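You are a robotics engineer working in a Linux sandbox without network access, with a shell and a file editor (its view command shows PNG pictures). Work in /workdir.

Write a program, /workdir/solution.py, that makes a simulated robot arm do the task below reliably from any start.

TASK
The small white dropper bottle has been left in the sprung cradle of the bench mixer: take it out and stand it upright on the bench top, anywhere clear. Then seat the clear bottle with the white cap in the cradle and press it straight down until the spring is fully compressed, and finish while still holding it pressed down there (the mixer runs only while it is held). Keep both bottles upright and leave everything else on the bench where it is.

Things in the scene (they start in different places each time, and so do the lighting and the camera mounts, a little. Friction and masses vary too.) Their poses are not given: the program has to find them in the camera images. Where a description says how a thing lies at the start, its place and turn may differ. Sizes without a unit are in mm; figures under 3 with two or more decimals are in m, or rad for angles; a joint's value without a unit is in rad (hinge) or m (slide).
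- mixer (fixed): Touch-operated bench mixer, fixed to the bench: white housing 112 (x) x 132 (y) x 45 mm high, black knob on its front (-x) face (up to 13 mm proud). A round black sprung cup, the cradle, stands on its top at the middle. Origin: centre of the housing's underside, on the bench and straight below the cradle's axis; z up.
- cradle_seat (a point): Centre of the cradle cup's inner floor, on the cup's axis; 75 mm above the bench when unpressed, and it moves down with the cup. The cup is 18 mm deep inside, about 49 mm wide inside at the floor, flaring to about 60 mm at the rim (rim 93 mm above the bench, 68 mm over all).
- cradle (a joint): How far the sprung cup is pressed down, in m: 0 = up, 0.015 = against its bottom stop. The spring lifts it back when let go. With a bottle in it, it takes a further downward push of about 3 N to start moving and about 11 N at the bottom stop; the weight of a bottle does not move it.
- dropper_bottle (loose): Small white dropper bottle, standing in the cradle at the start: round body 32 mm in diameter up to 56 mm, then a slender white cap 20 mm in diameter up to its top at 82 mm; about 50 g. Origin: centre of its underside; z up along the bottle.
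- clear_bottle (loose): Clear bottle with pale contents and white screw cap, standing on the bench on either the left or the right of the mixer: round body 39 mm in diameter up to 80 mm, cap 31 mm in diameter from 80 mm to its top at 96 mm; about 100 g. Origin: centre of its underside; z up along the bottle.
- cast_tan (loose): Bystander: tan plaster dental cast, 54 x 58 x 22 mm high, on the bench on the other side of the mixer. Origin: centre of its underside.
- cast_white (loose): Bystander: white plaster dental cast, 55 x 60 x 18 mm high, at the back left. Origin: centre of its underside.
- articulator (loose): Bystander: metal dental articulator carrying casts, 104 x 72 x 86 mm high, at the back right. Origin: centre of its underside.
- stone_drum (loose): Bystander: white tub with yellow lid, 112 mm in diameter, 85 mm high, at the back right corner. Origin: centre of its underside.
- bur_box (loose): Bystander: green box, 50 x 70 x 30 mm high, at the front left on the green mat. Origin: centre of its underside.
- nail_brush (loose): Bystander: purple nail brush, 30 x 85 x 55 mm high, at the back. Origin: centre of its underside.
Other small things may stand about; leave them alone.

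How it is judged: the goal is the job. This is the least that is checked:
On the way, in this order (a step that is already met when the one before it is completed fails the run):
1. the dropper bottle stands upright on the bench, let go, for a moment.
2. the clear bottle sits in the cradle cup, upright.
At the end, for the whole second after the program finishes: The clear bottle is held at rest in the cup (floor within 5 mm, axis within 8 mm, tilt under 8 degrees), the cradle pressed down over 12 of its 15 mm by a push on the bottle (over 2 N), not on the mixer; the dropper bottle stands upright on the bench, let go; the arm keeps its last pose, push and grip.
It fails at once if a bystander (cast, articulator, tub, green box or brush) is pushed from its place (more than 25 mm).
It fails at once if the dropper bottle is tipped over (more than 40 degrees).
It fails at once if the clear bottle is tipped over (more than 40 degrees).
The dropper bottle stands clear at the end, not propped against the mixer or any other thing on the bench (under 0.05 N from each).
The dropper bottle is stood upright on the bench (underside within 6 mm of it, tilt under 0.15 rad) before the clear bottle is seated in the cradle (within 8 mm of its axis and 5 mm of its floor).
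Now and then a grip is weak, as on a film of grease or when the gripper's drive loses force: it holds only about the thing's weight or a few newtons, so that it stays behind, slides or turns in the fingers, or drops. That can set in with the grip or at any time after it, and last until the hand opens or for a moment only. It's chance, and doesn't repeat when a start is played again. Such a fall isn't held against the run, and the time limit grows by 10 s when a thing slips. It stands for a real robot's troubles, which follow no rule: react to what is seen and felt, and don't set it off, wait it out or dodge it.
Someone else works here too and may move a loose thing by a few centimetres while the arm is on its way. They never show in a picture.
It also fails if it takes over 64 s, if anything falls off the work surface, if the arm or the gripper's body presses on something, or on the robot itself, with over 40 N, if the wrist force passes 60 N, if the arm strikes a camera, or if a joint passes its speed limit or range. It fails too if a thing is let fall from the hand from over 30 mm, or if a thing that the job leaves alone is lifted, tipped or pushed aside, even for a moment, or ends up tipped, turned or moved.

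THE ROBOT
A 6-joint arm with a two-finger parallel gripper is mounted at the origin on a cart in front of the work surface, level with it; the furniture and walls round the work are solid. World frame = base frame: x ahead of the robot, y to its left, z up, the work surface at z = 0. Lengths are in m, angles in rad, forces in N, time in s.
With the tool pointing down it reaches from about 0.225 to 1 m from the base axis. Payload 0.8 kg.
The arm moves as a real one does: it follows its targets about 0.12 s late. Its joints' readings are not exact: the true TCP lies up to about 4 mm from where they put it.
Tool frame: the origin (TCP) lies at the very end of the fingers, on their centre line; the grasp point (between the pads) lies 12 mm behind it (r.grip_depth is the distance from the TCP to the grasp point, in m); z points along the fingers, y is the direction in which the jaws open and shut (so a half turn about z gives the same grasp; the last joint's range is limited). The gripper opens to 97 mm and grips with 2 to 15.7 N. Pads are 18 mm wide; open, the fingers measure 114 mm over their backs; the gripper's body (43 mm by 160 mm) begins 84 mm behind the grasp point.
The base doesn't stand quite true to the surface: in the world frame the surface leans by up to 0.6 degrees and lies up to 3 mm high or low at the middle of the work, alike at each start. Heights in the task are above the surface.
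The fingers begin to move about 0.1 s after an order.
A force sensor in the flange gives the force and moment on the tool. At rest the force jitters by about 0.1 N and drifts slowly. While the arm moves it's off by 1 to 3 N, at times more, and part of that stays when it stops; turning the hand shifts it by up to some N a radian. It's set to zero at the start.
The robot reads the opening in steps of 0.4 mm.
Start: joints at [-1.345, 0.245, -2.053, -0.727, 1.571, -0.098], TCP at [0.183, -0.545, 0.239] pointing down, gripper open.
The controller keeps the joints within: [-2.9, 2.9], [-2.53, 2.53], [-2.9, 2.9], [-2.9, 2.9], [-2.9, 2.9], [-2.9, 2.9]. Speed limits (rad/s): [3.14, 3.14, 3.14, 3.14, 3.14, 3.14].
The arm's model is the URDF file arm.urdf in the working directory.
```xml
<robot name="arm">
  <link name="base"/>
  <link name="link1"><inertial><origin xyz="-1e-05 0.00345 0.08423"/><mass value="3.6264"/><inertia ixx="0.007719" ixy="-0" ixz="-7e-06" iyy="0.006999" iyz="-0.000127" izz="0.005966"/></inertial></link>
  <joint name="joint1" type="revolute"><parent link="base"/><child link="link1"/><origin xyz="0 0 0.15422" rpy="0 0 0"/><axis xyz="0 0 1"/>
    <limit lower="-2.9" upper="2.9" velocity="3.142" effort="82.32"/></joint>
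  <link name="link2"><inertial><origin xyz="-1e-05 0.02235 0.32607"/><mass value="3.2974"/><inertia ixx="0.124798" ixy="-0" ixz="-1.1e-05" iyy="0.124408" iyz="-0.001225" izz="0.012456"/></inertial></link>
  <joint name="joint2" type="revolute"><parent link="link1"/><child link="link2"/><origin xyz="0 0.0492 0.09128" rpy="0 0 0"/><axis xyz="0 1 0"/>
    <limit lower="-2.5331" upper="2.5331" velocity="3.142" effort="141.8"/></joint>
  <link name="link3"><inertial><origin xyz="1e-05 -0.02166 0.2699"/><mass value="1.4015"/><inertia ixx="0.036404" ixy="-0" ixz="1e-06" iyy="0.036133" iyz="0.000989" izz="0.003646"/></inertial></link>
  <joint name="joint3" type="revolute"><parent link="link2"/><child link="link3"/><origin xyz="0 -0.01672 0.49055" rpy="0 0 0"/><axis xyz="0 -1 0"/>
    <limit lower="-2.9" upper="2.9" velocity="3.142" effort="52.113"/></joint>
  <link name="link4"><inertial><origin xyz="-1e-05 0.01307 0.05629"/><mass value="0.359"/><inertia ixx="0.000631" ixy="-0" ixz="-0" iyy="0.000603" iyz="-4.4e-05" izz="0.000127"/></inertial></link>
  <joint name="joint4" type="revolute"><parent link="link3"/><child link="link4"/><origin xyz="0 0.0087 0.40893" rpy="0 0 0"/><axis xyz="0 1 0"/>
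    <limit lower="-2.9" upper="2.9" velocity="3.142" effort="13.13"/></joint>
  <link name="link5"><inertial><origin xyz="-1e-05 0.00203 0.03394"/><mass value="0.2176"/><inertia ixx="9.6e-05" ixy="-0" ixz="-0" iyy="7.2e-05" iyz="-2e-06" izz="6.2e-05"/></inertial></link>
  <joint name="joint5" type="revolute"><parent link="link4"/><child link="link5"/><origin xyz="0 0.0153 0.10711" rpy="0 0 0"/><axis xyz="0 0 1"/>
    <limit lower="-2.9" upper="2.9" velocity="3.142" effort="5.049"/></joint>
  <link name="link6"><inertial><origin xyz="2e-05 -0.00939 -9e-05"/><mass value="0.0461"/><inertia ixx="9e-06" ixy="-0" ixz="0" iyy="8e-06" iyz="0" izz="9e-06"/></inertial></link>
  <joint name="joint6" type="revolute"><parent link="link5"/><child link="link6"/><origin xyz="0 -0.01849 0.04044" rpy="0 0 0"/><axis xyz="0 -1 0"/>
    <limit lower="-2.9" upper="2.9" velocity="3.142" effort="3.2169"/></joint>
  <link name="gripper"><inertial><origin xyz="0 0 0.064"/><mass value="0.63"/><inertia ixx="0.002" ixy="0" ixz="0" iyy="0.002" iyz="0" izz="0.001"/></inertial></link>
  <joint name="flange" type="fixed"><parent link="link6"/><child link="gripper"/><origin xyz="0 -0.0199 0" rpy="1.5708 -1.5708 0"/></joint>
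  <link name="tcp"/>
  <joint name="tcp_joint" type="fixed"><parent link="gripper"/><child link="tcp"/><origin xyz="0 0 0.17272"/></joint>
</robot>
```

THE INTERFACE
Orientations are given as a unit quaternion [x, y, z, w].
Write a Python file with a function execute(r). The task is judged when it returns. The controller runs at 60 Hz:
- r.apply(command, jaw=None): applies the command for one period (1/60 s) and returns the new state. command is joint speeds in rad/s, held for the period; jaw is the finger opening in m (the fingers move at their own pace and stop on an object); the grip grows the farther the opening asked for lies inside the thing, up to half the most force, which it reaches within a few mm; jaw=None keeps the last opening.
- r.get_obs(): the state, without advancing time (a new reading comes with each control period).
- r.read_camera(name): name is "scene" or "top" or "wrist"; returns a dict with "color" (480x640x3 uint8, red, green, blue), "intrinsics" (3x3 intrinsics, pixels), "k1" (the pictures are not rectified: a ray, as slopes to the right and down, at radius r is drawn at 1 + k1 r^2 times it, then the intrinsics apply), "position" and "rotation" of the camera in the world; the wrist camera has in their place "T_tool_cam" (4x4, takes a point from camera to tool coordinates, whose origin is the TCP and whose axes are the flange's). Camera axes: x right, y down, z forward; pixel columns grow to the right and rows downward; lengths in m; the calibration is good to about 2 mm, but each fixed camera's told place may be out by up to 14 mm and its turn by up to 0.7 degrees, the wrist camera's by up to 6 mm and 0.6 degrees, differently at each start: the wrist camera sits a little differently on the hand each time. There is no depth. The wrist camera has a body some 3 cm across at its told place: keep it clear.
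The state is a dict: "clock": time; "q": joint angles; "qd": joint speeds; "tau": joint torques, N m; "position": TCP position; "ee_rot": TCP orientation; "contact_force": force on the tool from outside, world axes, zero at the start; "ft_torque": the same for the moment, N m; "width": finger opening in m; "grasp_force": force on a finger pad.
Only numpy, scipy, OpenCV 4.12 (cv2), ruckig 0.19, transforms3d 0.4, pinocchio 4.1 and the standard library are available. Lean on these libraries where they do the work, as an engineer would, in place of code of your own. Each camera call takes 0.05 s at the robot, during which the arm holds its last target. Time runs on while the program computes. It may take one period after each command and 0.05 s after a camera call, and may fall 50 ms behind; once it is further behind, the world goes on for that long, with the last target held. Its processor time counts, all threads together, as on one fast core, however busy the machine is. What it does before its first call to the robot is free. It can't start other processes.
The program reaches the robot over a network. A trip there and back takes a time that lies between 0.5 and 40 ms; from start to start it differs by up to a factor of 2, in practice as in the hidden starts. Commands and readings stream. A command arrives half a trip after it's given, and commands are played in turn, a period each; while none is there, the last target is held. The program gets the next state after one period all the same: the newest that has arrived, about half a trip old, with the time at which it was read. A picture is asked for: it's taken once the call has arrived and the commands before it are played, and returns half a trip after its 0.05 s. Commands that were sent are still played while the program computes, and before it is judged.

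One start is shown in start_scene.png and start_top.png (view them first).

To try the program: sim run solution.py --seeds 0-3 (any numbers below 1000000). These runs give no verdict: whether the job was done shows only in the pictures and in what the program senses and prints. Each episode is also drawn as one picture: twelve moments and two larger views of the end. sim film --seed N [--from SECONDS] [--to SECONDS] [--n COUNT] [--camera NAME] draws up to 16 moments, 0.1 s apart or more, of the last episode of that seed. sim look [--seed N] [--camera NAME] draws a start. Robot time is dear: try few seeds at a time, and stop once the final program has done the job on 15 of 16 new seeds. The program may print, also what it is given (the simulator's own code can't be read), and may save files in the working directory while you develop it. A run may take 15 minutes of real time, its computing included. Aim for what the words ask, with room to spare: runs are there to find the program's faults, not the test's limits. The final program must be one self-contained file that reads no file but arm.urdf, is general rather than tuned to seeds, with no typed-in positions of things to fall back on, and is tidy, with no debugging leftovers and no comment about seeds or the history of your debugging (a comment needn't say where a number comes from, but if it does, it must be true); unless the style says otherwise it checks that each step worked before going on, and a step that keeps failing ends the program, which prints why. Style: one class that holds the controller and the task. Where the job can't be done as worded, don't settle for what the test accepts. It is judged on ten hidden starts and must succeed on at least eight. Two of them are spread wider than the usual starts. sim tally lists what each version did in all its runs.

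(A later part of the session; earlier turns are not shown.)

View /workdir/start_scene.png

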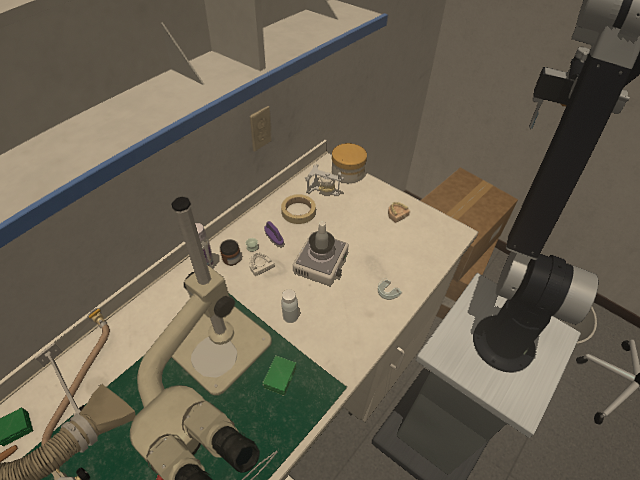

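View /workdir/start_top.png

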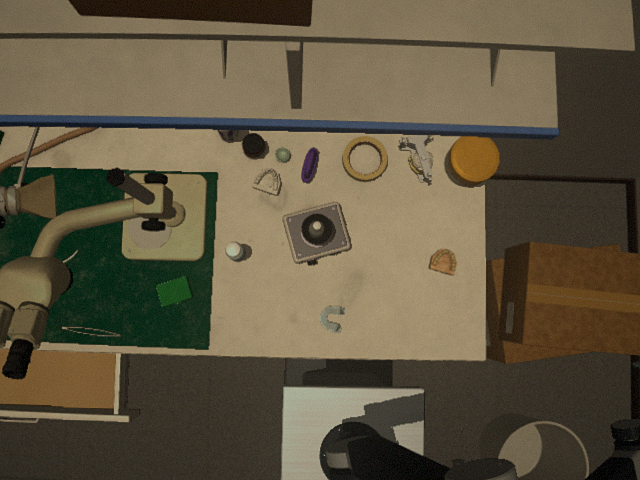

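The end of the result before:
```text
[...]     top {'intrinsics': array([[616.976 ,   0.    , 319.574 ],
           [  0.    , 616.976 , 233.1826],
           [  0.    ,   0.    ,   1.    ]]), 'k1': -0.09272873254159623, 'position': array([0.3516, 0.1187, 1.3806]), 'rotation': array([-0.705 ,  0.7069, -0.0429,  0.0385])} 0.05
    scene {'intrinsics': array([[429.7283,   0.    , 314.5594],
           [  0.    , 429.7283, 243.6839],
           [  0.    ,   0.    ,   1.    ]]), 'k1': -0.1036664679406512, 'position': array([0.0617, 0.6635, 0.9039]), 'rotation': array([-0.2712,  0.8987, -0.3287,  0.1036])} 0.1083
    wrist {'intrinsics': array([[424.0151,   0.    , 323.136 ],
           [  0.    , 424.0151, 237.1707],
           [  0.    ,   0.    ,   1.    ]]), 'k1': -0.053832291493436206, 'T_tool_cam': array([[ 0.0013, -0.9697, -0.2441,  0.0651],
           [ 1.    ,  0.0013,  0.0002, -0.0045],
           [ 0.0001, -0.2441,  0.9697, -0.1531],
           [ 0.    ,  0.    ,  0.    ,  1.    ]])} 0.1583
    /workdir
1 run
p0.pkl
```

```bash
cd /workdir; cat > geo.py <<'E'
import numpy as np,pickle,cv2
from scipy.spatial.transform import Rotation as R
np.set_printoptions(precision=3,suppress=True)
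D=pickle.load(open('d/p0.pkl','rb'))
def ray(c,uv):
    p=cv2.undistortPoints(np.array([[uv]],float),c['intrinsics'],np.array([c['k1'],0,0,0]))[0,0]
    d=R.from_quat(c['rotation']).apply([*p,1]);return c['position'],d/np.linalg.norm(d)
def tri(a,b):
    o1,d1=ray(D['top'],a);o2,d2=ray(D['scene'],b)
    t=np.linalg.lstsq(np.c_[d1,-d2],o2-o1,rcond=None)[0]
    return (o1+t[0]*d1+o2+t[1]*d2)/2,np.linalg.norm(o1+t[0]*d1-o2-t[1]*d2)
def pl(a,z):
    o,d=ray(D['top'],a);return o+d*(z-o[2])/d[2]
print('shelf',tri((575,125),(349,7)))
print('tube',tri((121,180),(157,211)))
print('eyep',tri((22,380),(245,462)))
print('cap',tri((286,226),(279,259)))
print('drop',tri((405,230),(338,184)))
print('corner',tri((503,364),(459,215)))
print('tub',tri((488,157),(324,153)))
for p in [(221,357),(226,178),(214,265),(499,180),(346,323),(277,186),(460,244)]:print(p,pl(p,0))
import pinocchio as pin
m=pin.buildModelFromUrdf('arm.urdf');d=m.createData()
pin.framesForwardKinematics(m,d,np.array([-1.345,0.245,-2.053,-0.727,1.571,-0.098]))
for i in range(1,7):print(d.oMi[i].translation)
print(d.oMf[m.getFrameId('tcp')])
cv2.imwrite('m.png',cv2.resize(D['top']['color'][110:380,200:520,::-1],None,fx=4,fy=4,interpolation=cv2.INTER_CUBIC))
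E
python geo.py
```

View /workdir/m.png

```text
shelf (array([ 0.603, -0.27 ,  0.513]), np.float64(0.021288382401853635))
tube (array([0.539, 0.418, 0.434]), np.float64(0.01836832332107189))
eyep (array([0.215, 0.613, 0.337]), np.float64(0.01765929843107639))
cap (array([0.51 , 0.177, 0.077]), np.float64(0.017744194790801804))
drop (array([ 0.492, -0.065,  0.15 ]), np.float64(0.017129492733204896))
corner (array([ 0.208, -0.305, -0.011]), np.float64(0.01580862556635363))
tub (array([ 0.669, -0.272,  0.043]), np.float64(0.018162058153751395))
(221, 357) [0.236 0.329 0.   ]
(226, 178) [0.638 0.323 0.   ]
(214, 265) [0.44  0.347 0.   ]
(499, 180) [ 0.633 -0.303  0.   ]
(346, 323) [0.31  0.052 0.   ]
(277, 186) [0.62  0.206 0.   ]
(460, 244) [ 0.486 -0.208  0.   ]
[0.    0.    0.154]
[0.048 0.011 0.245]
[ 0.058 -0.109  0.721]
[ 0.135 -0.404  0.45 ]
[ 0.174 -0.505  0.45 ]
[ 0.183 -0.545  0.431]
  R =
    0.318164    -0.948036  0.000156387
   -0.948036    -0.318164  0.000245271
-0.000182769 -0.000226297           -1
  p =  0.183145 -0.544805  0.238411
```

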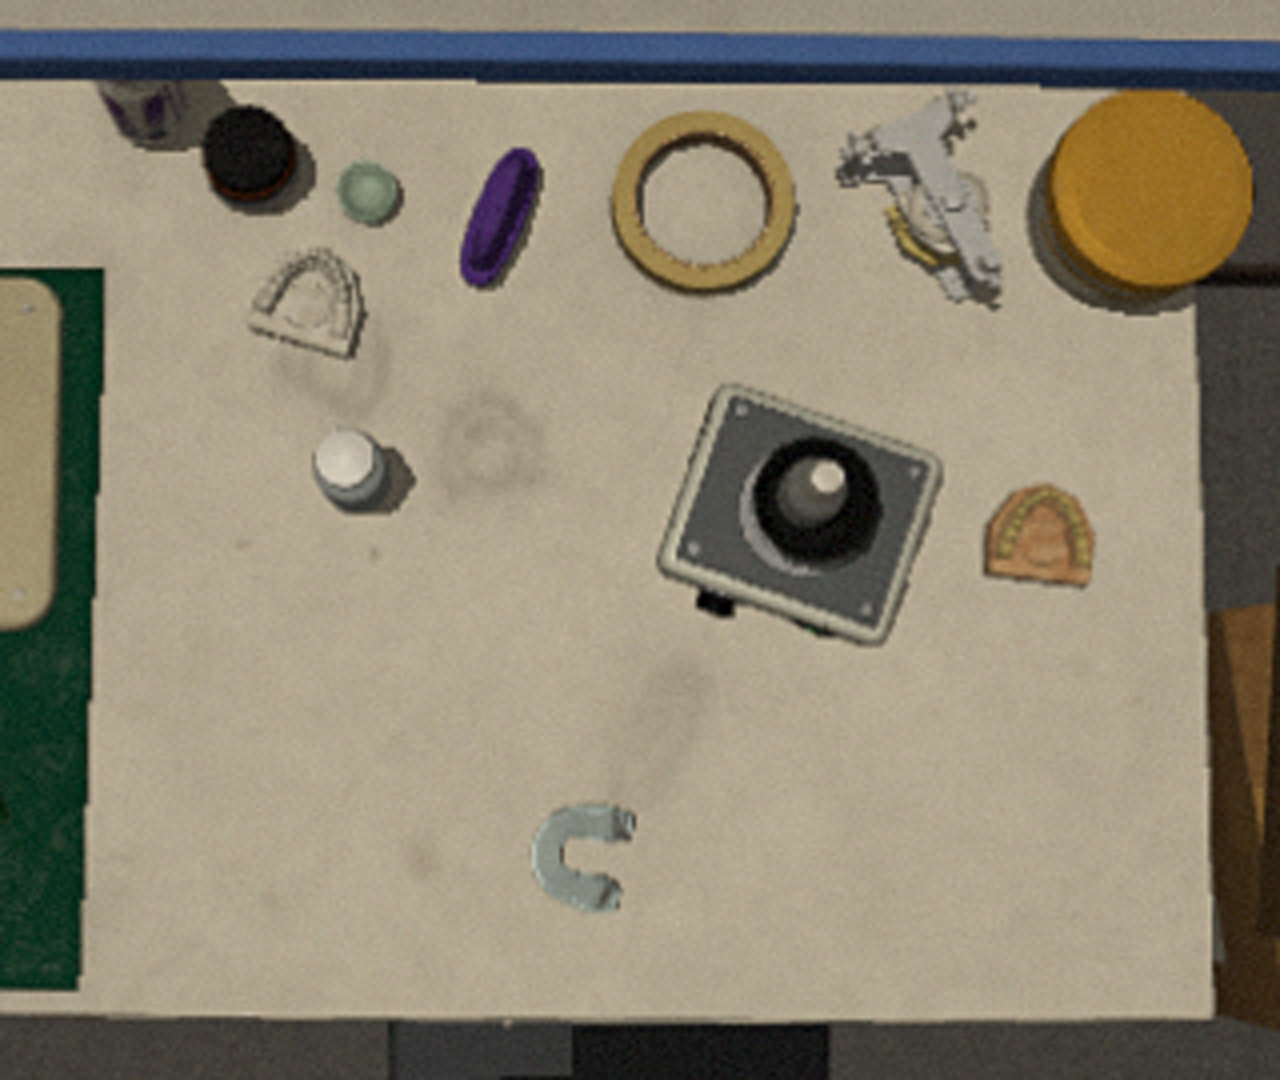

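```bash
cd /workdir; cat > probe1.py <<'E'
import numpy as np, pickle, time, os, cv2, pinocchio as pin
from scipy.spatial.transform import Rotation as R
def execute(r):
    np.set_printoptions(precision=4, suppress=True)
    m=pin.buildModelFromUrdf('arm.urdf');d=m.createData();F=m.getFrameId('tcp')
    S={'o':r.get_obs()}; S['q']=S['o']['q'].copy(); log=[]; shots=[]
    def fk(q):
        pin.framesForwardKinematics(m,d,q);return d.oMf[F].copy()
    def rot(y): return R.from_euler('z',y).as_matrix()@np.diag([1,-1,-1.])
    def ik(p,Rm,q):
        q=q.copy()
        for i in range(30):
            T=fk(q);e=np.r_[p-T.translation,pin.log3(Rm@T.rotation.T)]
            if np.abs(e).max()<1e-6:break
            J=pin.computeFrameJacobian(m,d,q,F,pin.LOCAL_WORLD_ALIGNED)
            dq=np.linalg.solve(J,e);q+=dq*min(1,.3/np.abs(dq).max())
        return q
    def step(q,jaw=None):
        S['o']=r.apply((q-S['q'])*60,jaw);S['q']=q;log.append((q,S['o']))
    def go(p,y,T,jaw=None):
        q0=S['q'].copy();q1=ik(np.array(p),rot(y),q0)
        for s in np.linspace(0,1,int(T*60)):
            step(q0+(q1-q0)*(10*s**3-15*s**4+6*s**5),jaw)
        for i in range(25):step(q1)
        print(S['o']['clock'],S['o']['position']-p,S['o']['q']-q1,S['o']['contact_force'],S['o']['width'])
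    def shot(n='wrist'):
        c=r.read_camera(n);shots.append((n,c,S['o']))
    shot('top');shot('scene');shot()
    go([.36,0,.28],0,2.2);shot();shot('top');shot('scene')
    go([.45,0.0,.2],0,1);shot()
    go([.45,0.0,.2],0,.5,.06);shot()
    go([.45,0.0,.2],0,.6,.03);shot()
    go([.45,0.0,.2],0,.6,.0);shot()
    go([.45,0.0,.2],1.2,1.3,.097);shot()
    go([.45,0.18,.19],0,1.3);shot()
    go([.45,-0.2,.19],0,1.6);shot()
    n=len([f for f in os.listdir('d') if f.startswith('p1_')])
    pickle.dump((shots,log),open(f'd/p1_{os.getpid()}_{int(shots[0][1]["intrinsics"][0,0]*100)}.pkl','wb'))
E
sim run probe1.py --seeds 0; sim run probe1.py --seeds 4; ls -t d; python -c "
import pickle,glob,cv2,numpy as np
for k,f in enumerate(glob.glob('d/p1_*')):
    s,l=pickle.load(open(f,'rb'))
    im=[c['color'][...,::-1] for n,c,o in s][3:]
    im=[im[i] for i in (0,2,3,4,5,6,7,8,9)]
    cv2.imwrite(f'm{k}.png',np.vstack([np.hstack(im[i:i+3]) for i in (0,3,6)]))
"
```

View /workdir/m0.png

View /workdir/m1.png

```text
seed 0: ran (14.41 s)
  peaks (forces smoothed over 0.04 s; joint_speed as a share of its limit): {'wrist_N': 0.68, 'joint_speed': 0.72}
  printed:
    2.775 [ 0.0006 -0.0003  0.0007] [-0.0005 -0.0004  0.001  -0.0008  0.      0.0001] [-8.6365 -4.3783 -0.5995] 0.096387
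    4.35 [0.0001 0.     0.0009] [ 0.0001 -0.002  -0.0001 -0.0005  0.     -0.0004] [-9.0888 -4.1037 -0.5982] 0.096387
    5.3167 [ 0.0005 -0.      0.0007] [ 0.0001 -0.0006  0.0007 -0.0007  0.     -0.0001] [-9.4053 -4.0758 -0.3475] 0.059926
    6.3833 [ 0.0005 -0.      0.0007] [ 0.0001 -0.0006  0.0007 -0.0007  0.      0.0003] [-9.3046 -3.9207 -0.4041] 0.029963
    7.45 [ 0.0006 -0.      0.0007] [ 0.0001 -0.0006  0.0007 -0.0007  0.      0.0003] [-9.1828 -3.9831 -0.1737] 0.000361
    9.225 [ 0.0006 -0.      0.0007] [ 0.0001 -0.0006  0.0007 -0.0007 -0.      0.0003] [ -8.7113 -13.7162  -0.1565] 0.096387
    10.9917 [ 0.0007 -0.0001  0.0006] [-0.0006 -0.0005  0.0007 -0.0008  0.     -0.0004] [-9.0449 -4.0474  0.0116] 0.096387
    13.0583 [ 0.0007 -0.      0.0008] [ 0.0008 -0.0006  0.0007 -0.0011  0.      0.0001] [-8.4228 -3.7777 -0.0829] 0.096387
seed 0 drawn, picture: /workdir/pics/film_2_0.png
1 run
seed 4: ran (14.4 s)
  peaks (forces smoothed over 0.04 s; joint_speed as a share of its limit): {'wrist_N': 0.68, 'joint_speed': 0.72}
  printed:
    2.775 [ 0.0006 -0.0003  0.0007] [-0.0005 -0.0004  0.001  -0.0008  0.      0.0001] [ 4.6742 -1.1485  0.1754] 0.096387
    4.3417 [0.0001 0.     0.0009] [ 0.0001 -0.002  -0.0001 -0.0005  0.     -0.0004] [ 4.8119 -1.7189 -0.0613] 0.096387
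    5.3083 [ 0.0005 -0.      0.0007] [ 0.0001 -0.0006  0.0007 -0.0007  0.     -0.0001] [ 4.7954 -1.557  -0.0036] 0.059926
    6.375 [ 0.0006 -0.      0.0007] [ 0.0001 -0.0006  0.0007 -0.0007  0.      0.0003] [ 4.5873 -1.3718  0.0801] 0.029963
    7.45 [ 0.0006 -0.      0.0007] [ 0.0001 -0.0006  0.0007 -0.0007  0.      0.0003] [ 4.6367 -1.5793  0.1776] 0.000361
    9.2167 [ 0.0006 -0.      0.0007] [ 0.0001 -0.0006  0.0007 -0.0007 -0.      0.0003] [7.6733 1.9568 0.3409] 0.096387
    10.9833 [ 0.0007 -0.0001  0.0006] [-0.0006 -0.0005  0.0007 -0.0008  0.     -0.0004] [ 4.7383 -1.5589 -0.2116] 0.096387
    13.05 [ 0.0007 -0.      0.0008] [ 0.0008 -0.0006  0.0007 -0.0011  0.      0.0001] [ 4.6887 -1.2357  0.4274] 0.096387
seed 4 drawn, picture: /workdir/pics/film_3_4.png
1 run
p1_1121_61697.pkl
p1_1102_61697.pkl
p0.pkl
```

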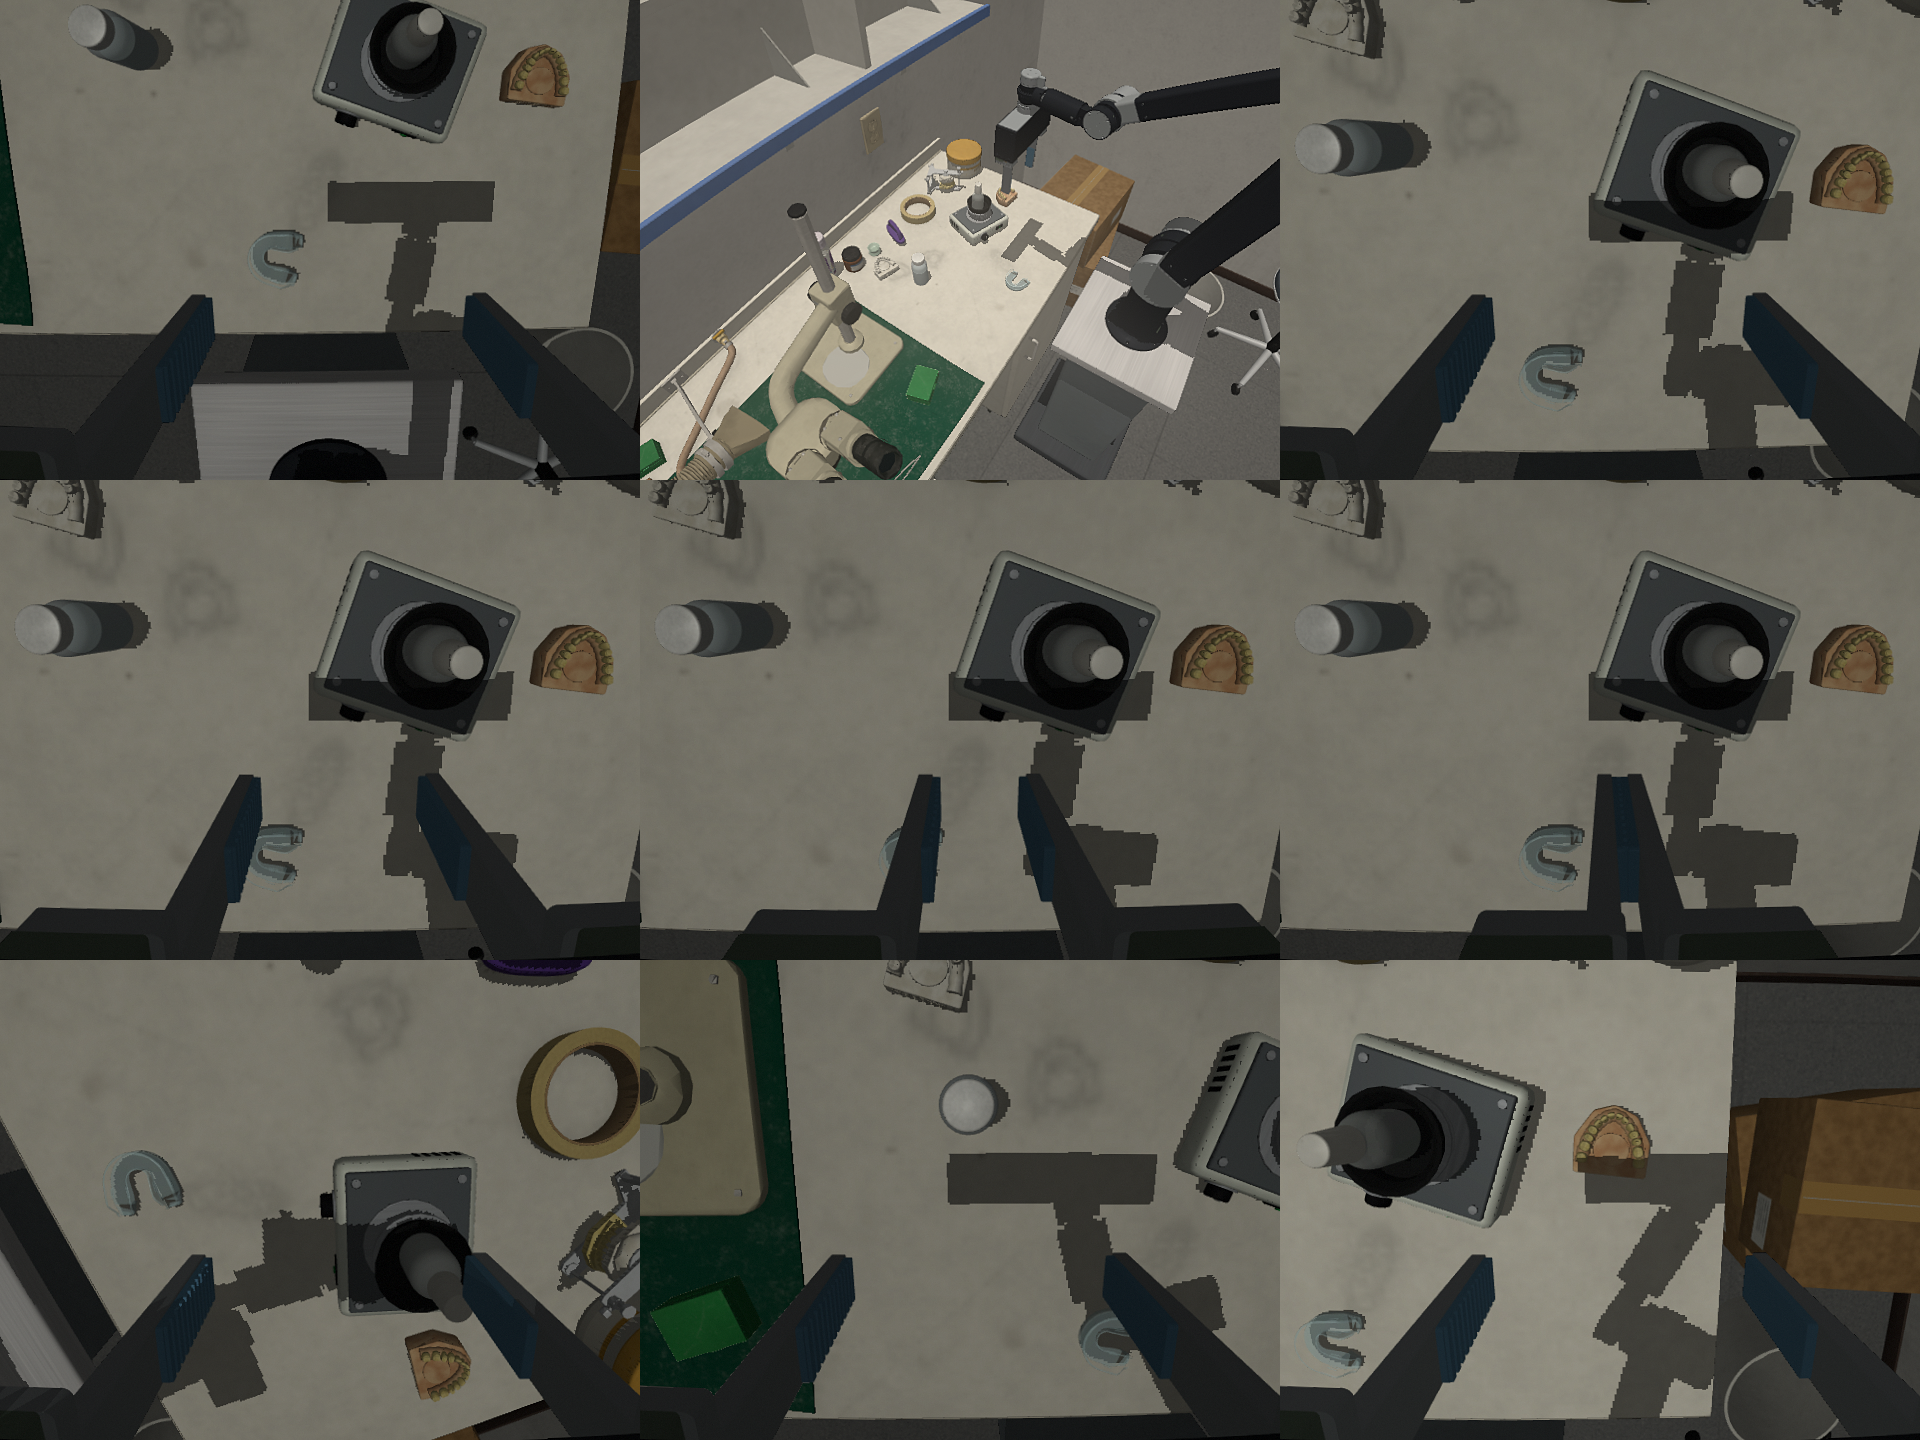

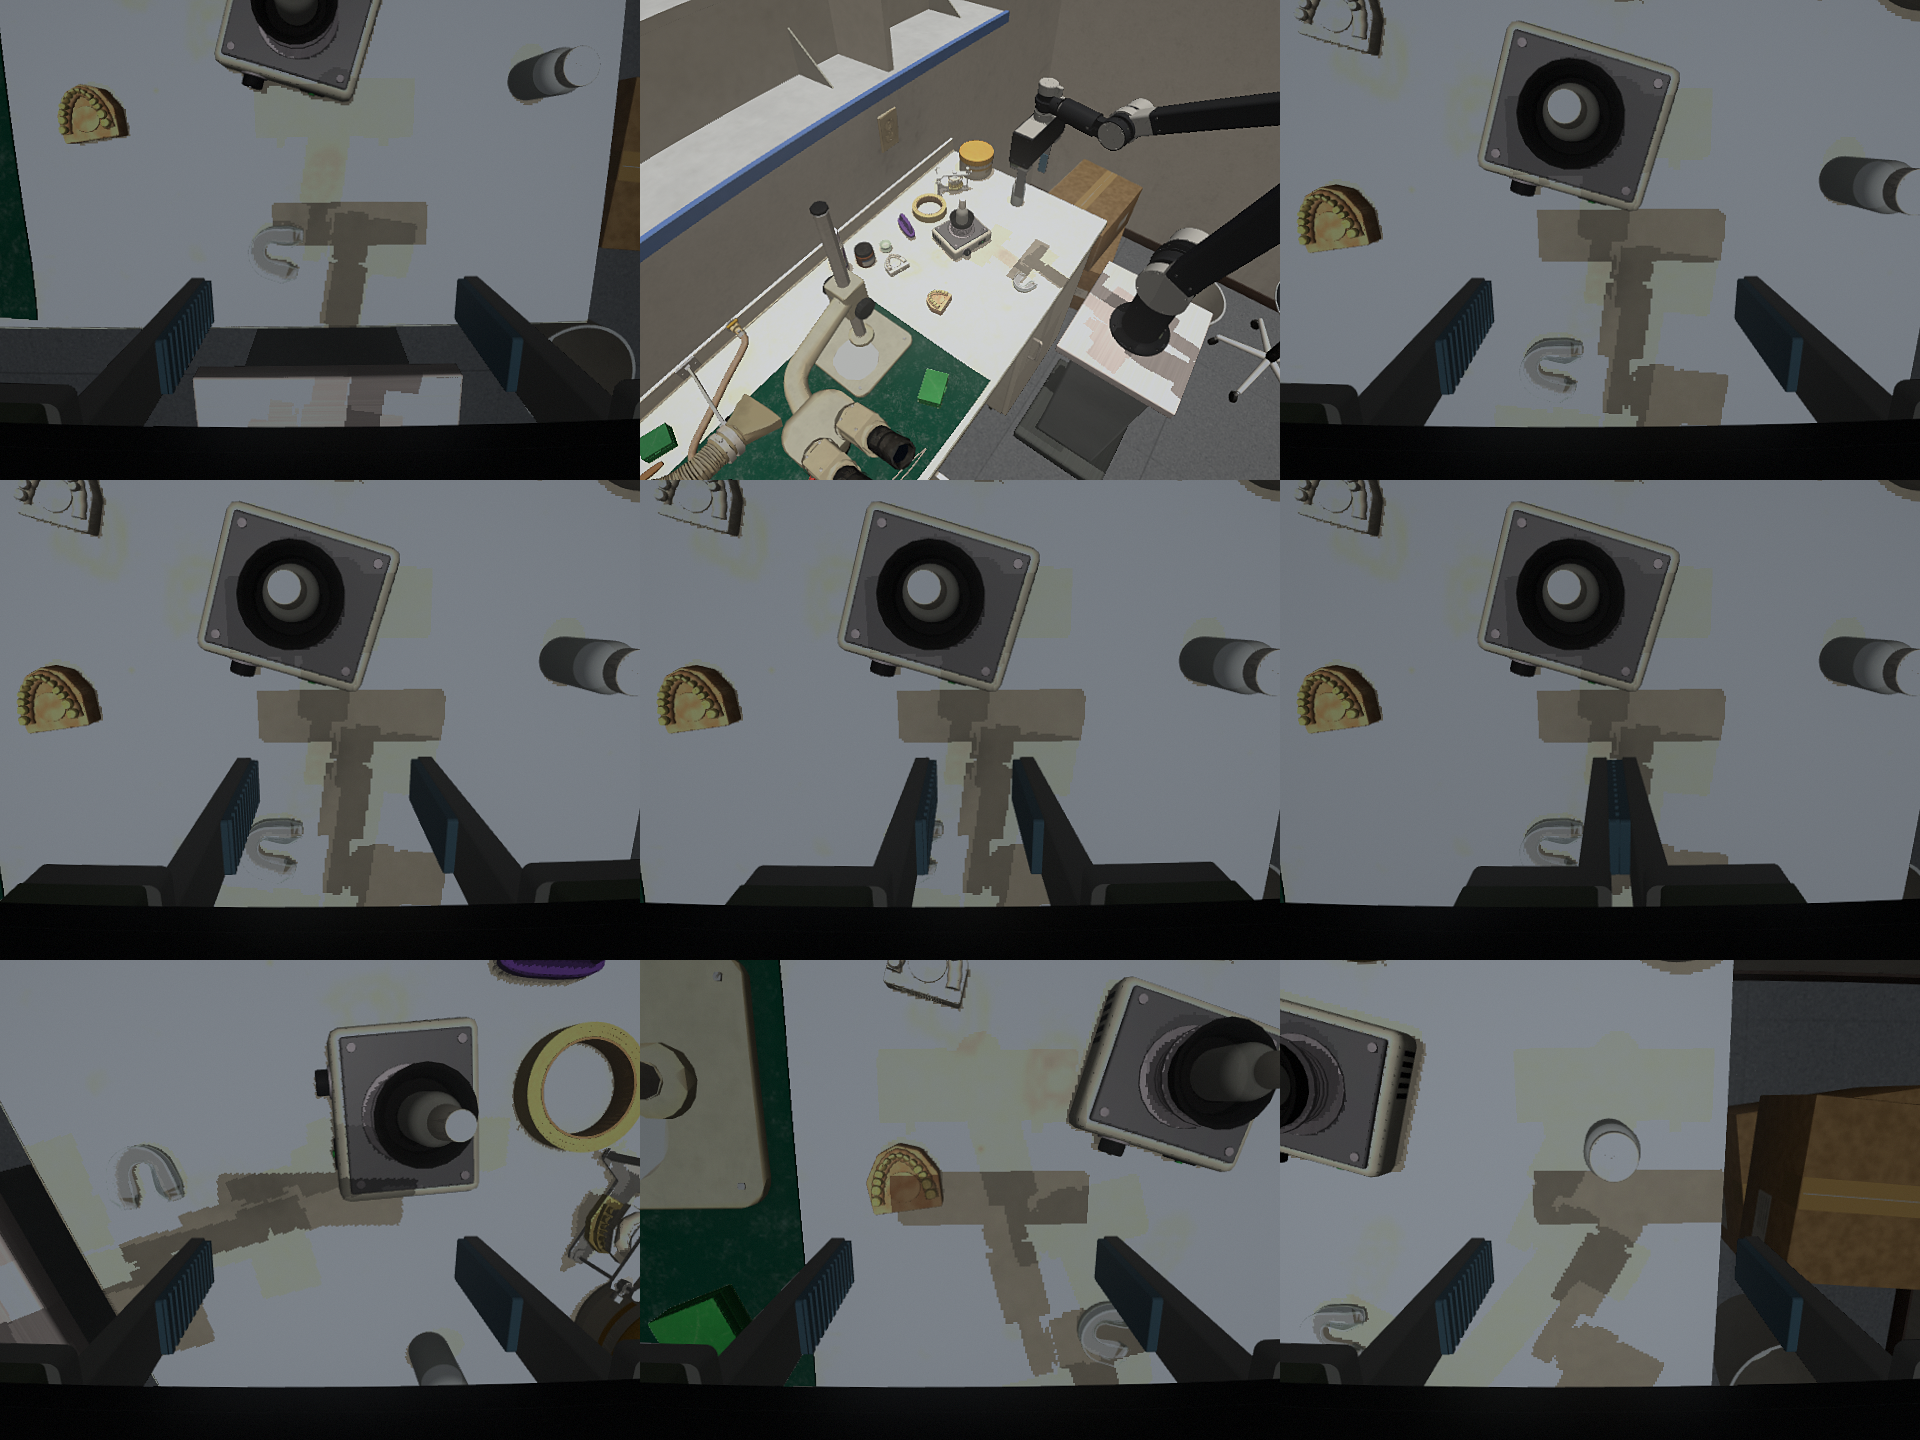

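```bash
cd /workdir; mv d/p1_1102* d/p1_s0.pkl; mv d/p1_1121* d/p1_s4.pkl; python -c "
import pickle,glob,cv2,numpy as np
np.set_printoptions(precision=4,suppress=True)
A=pickle.load(open('d/p1_s0.pkl','rb'))[0];B=pickle.load(open('d/p1_s4.pkl','rb'))[0]
for S in (A,B):
  for i in range(3):print({k:v for k,v in S[i][1].items() if k!='color'})
def z(S,i,u,v,h=80,g=1.7):
    im=S[i][1]['color'][...,::-1];im=cv2.getRectSubPix(np.ascontiguousarray(im),(2*h,2*h),(u,v))
    return cv2.convertScaleAbs(cv2.resize(im,(480,480),interpolation=cv2.INTER_CUBIC),alpha=g)
r=[[z(A,6,80,150),z(A,11,328,145,50),z(A,6,440,175),z(A,6,190,350,g=3)],[z(B,3,555,75),z(B,12,332,192,50),z(B,6,290,115),z(B,6,190,330,g=3)],[z(A,0,288,228,25,1.2),z(B,0,453,246,25,1.2),z(A,6,490,350,g=3),z(B,6,490,330,g=3)]]
cv2.imwrite('m.png',np.vstack([np.hstack(x) for x in r]))
"; for s in 6 7 8 9 10 11 12 13 14 15 16 17; do sim look --seed $s --camera top >/dev/null; done; ls pics; python -c "
import cv2,numpy as np
im=[cv2.resize(cv2.imread(f'/workdir/pics/look_{i}.png')[110:380,200:520],None,fx=1.5,fy=1.5,interpolation=cv2.INTER_CUBIC) for i in range(9,21)]
cv2.imwrite('/workdir/m0.png',np.vstack([np.hstack(im[i:i+4]) for i in (0,4,8)]))
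"
```

View /workdir/m.png

```text
{'intrinsics': array([[616.976 ,   0.    , 319.574 ],
       [  0.    , 616.976 , 233.1826],
       [  0.    ,   0.    ,   1.    ]]), 'k1': -0.09272873254159623, 'position': array([0.3516, 0.1187, 1.3806]), 'rotation': array([-0.705 ,  0.7069, -0.0429,  0.0385])}
{'intrinsics': array([[429.7283,   0.    , 314.5594],
       [  0.    , 429.7283, 243.6839],
       [  0.    ,   0.    ,   1.    ]]), 'k1': -0.1036664679406512, 'position': array([0.0617, 0.6635, 0.9039]), 'rotation': array([-0.2712,  0.8987, -0.3287,  0.1036])}
{'intrinsics': array([[424.0151,   0.    , 323.136 ],
       [  0.    , 424.0151, 237.1707],
       [  0.    ,   0.    ,   1.    ]]), 'k1': -0.053832291493436206, 'T_tool_cam': array([[ 0.0013, -0.9697, -0.2441,  0.0651],
       [ 1.    ,  0.0013,  0.0002, -0.0045],
       [ 0.0001, -0.2441,  0.9697, -0.1531],
       [ 0.    ,  0.    ,  0.    ,  1.    ]])}
{'intrinsics': array([[616.976 ,   0.    , 319.574 ],
       [  0.    , 616.976 , 233.1826],
       [  0.    ,   0.    ,   1.    ]]), 'k1': -0.09272873254159623, 'position': array([0.3452, 0.1079, 1.3629]), 'rotation': array([-0.6925,  0.719 , -0.0454,  0.0376])}
{'intrinsics': array([[429.7283,   0.    , 314.5594],
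       [  0.    , 429.7283, 243.6839],
       [  0.    ,   0.    ,   1.    ]]), 'k1': -0.1036664679406512, 'position': array([0.0725, 0.6916, 0.9275]), 'rotation': array([-0.2959,  0.8908, -0.3301,  0.0995])}
{'intrinsics': array([[424.0151,   0.    , 323.136 ],
       [  0.    , 424.0151, 237.1707],
       [  0.    ,   0.    ,   1.    ]]), 'k1': -0.053832291493436206, 'T_tool_cam': array([[ 0.0013, -0.9697, -0.2441,  0.0651],
       [ 1.    ,  0.0013,  0.0002, -0.0045],
       [ 0.0001, -0.2441,  0.9697, -0.1531],
       [ 0.    ,  0.    ,  0.    ,  1.    ]])}
film_2_0.png
film_3_4.png
look_1.png
look_10.png
look_11.png
look_12.png
look_13.png
look_14.png
look_15.png
look_16.png
look_17.png
look_18.png
look_19.png
look_2.png
look_20.png
look_3.png
look_4.png
look_5.png
look_6.png
look_7.png
look_8.png
look_9.png
```

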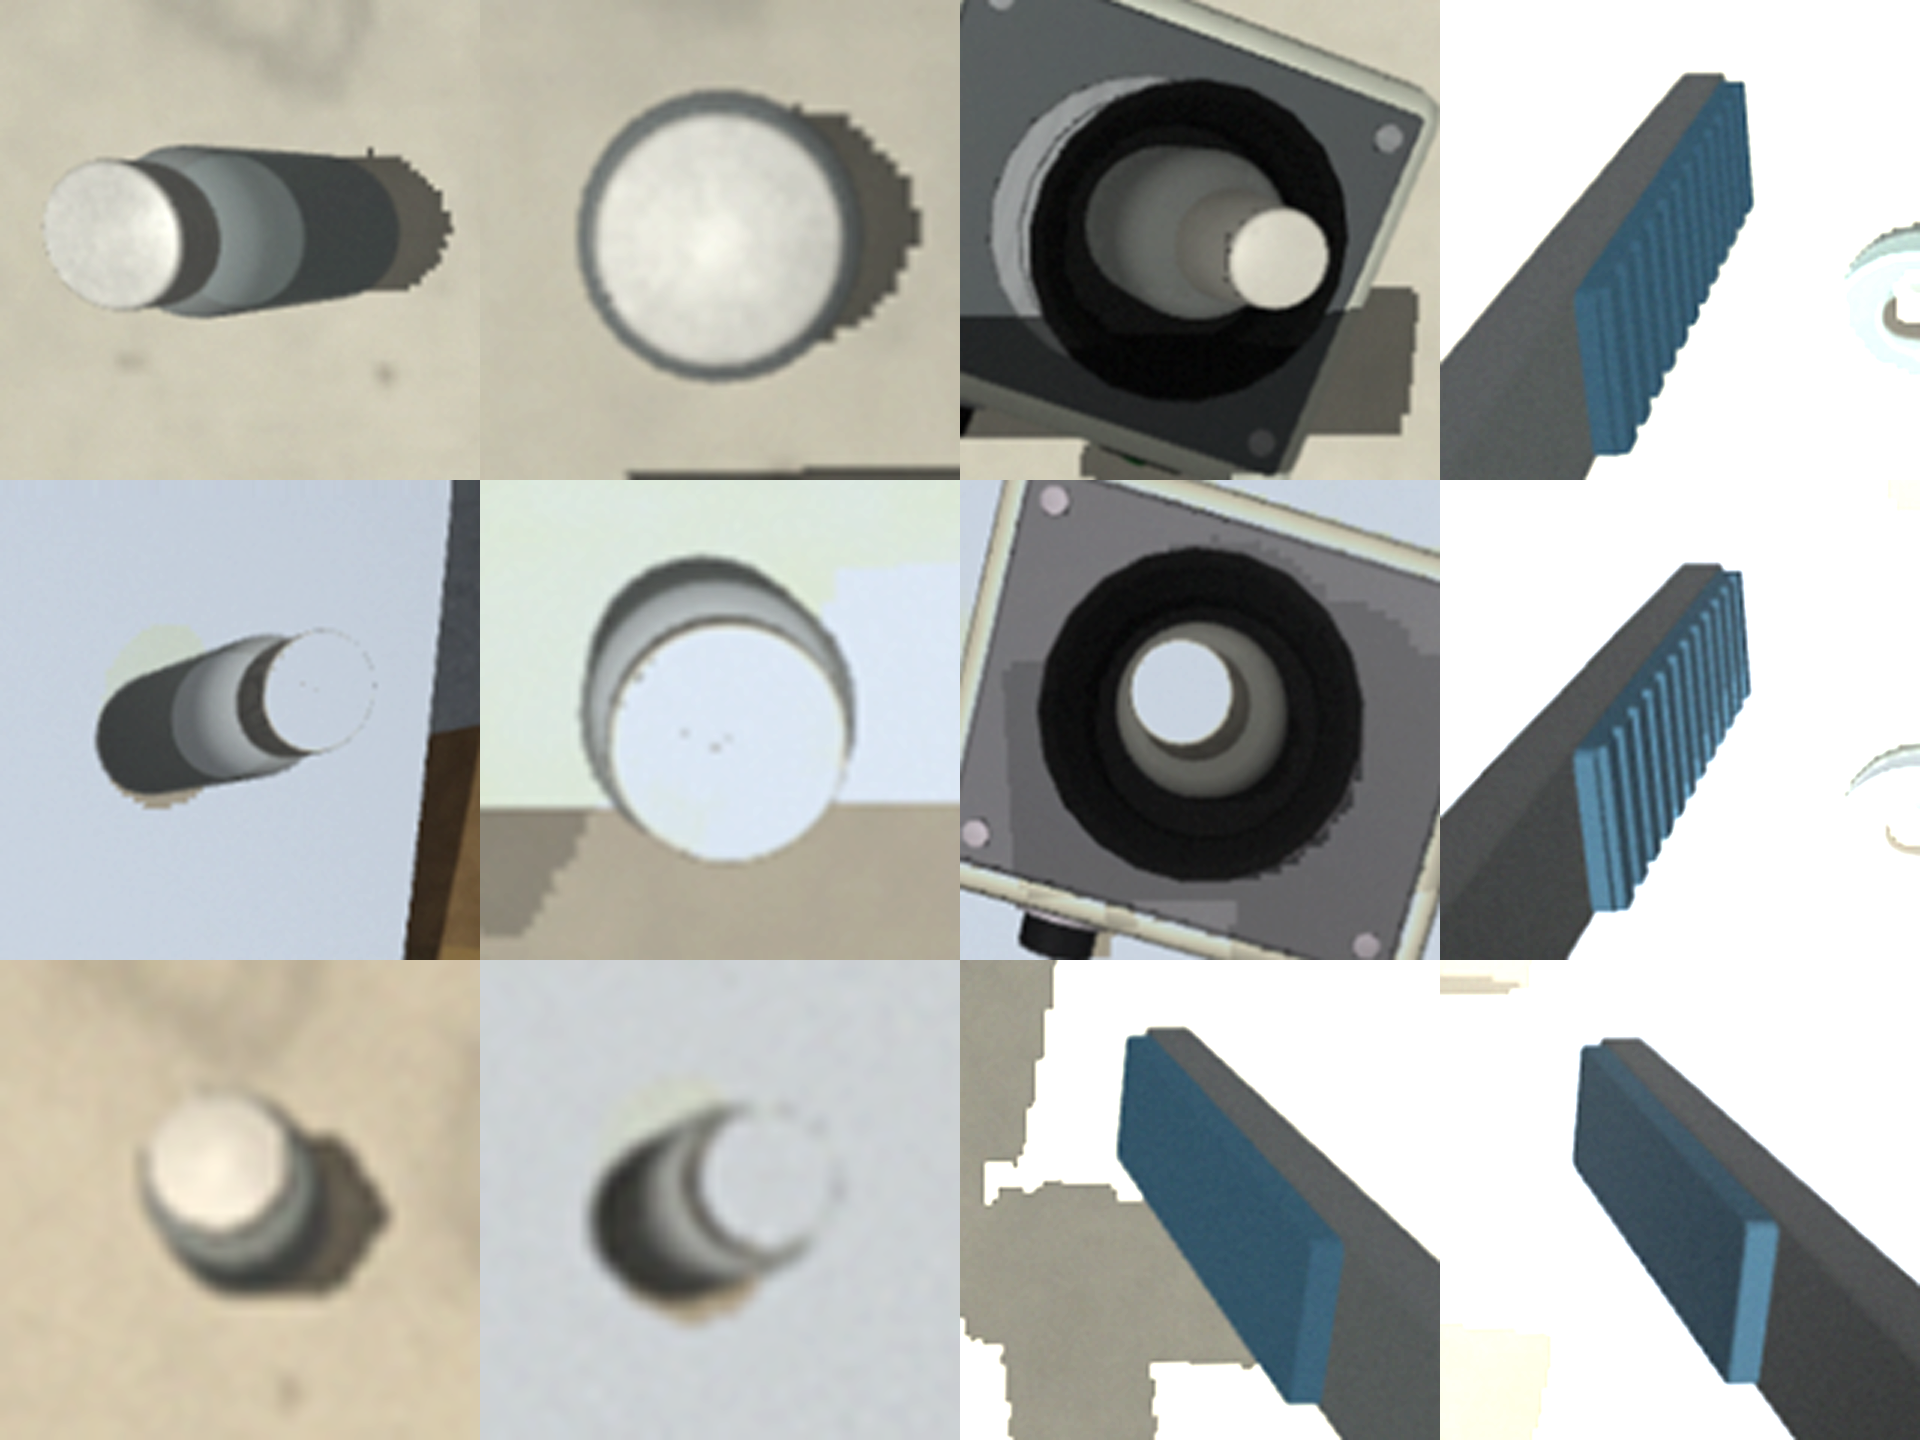

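View /workdir/m0.png

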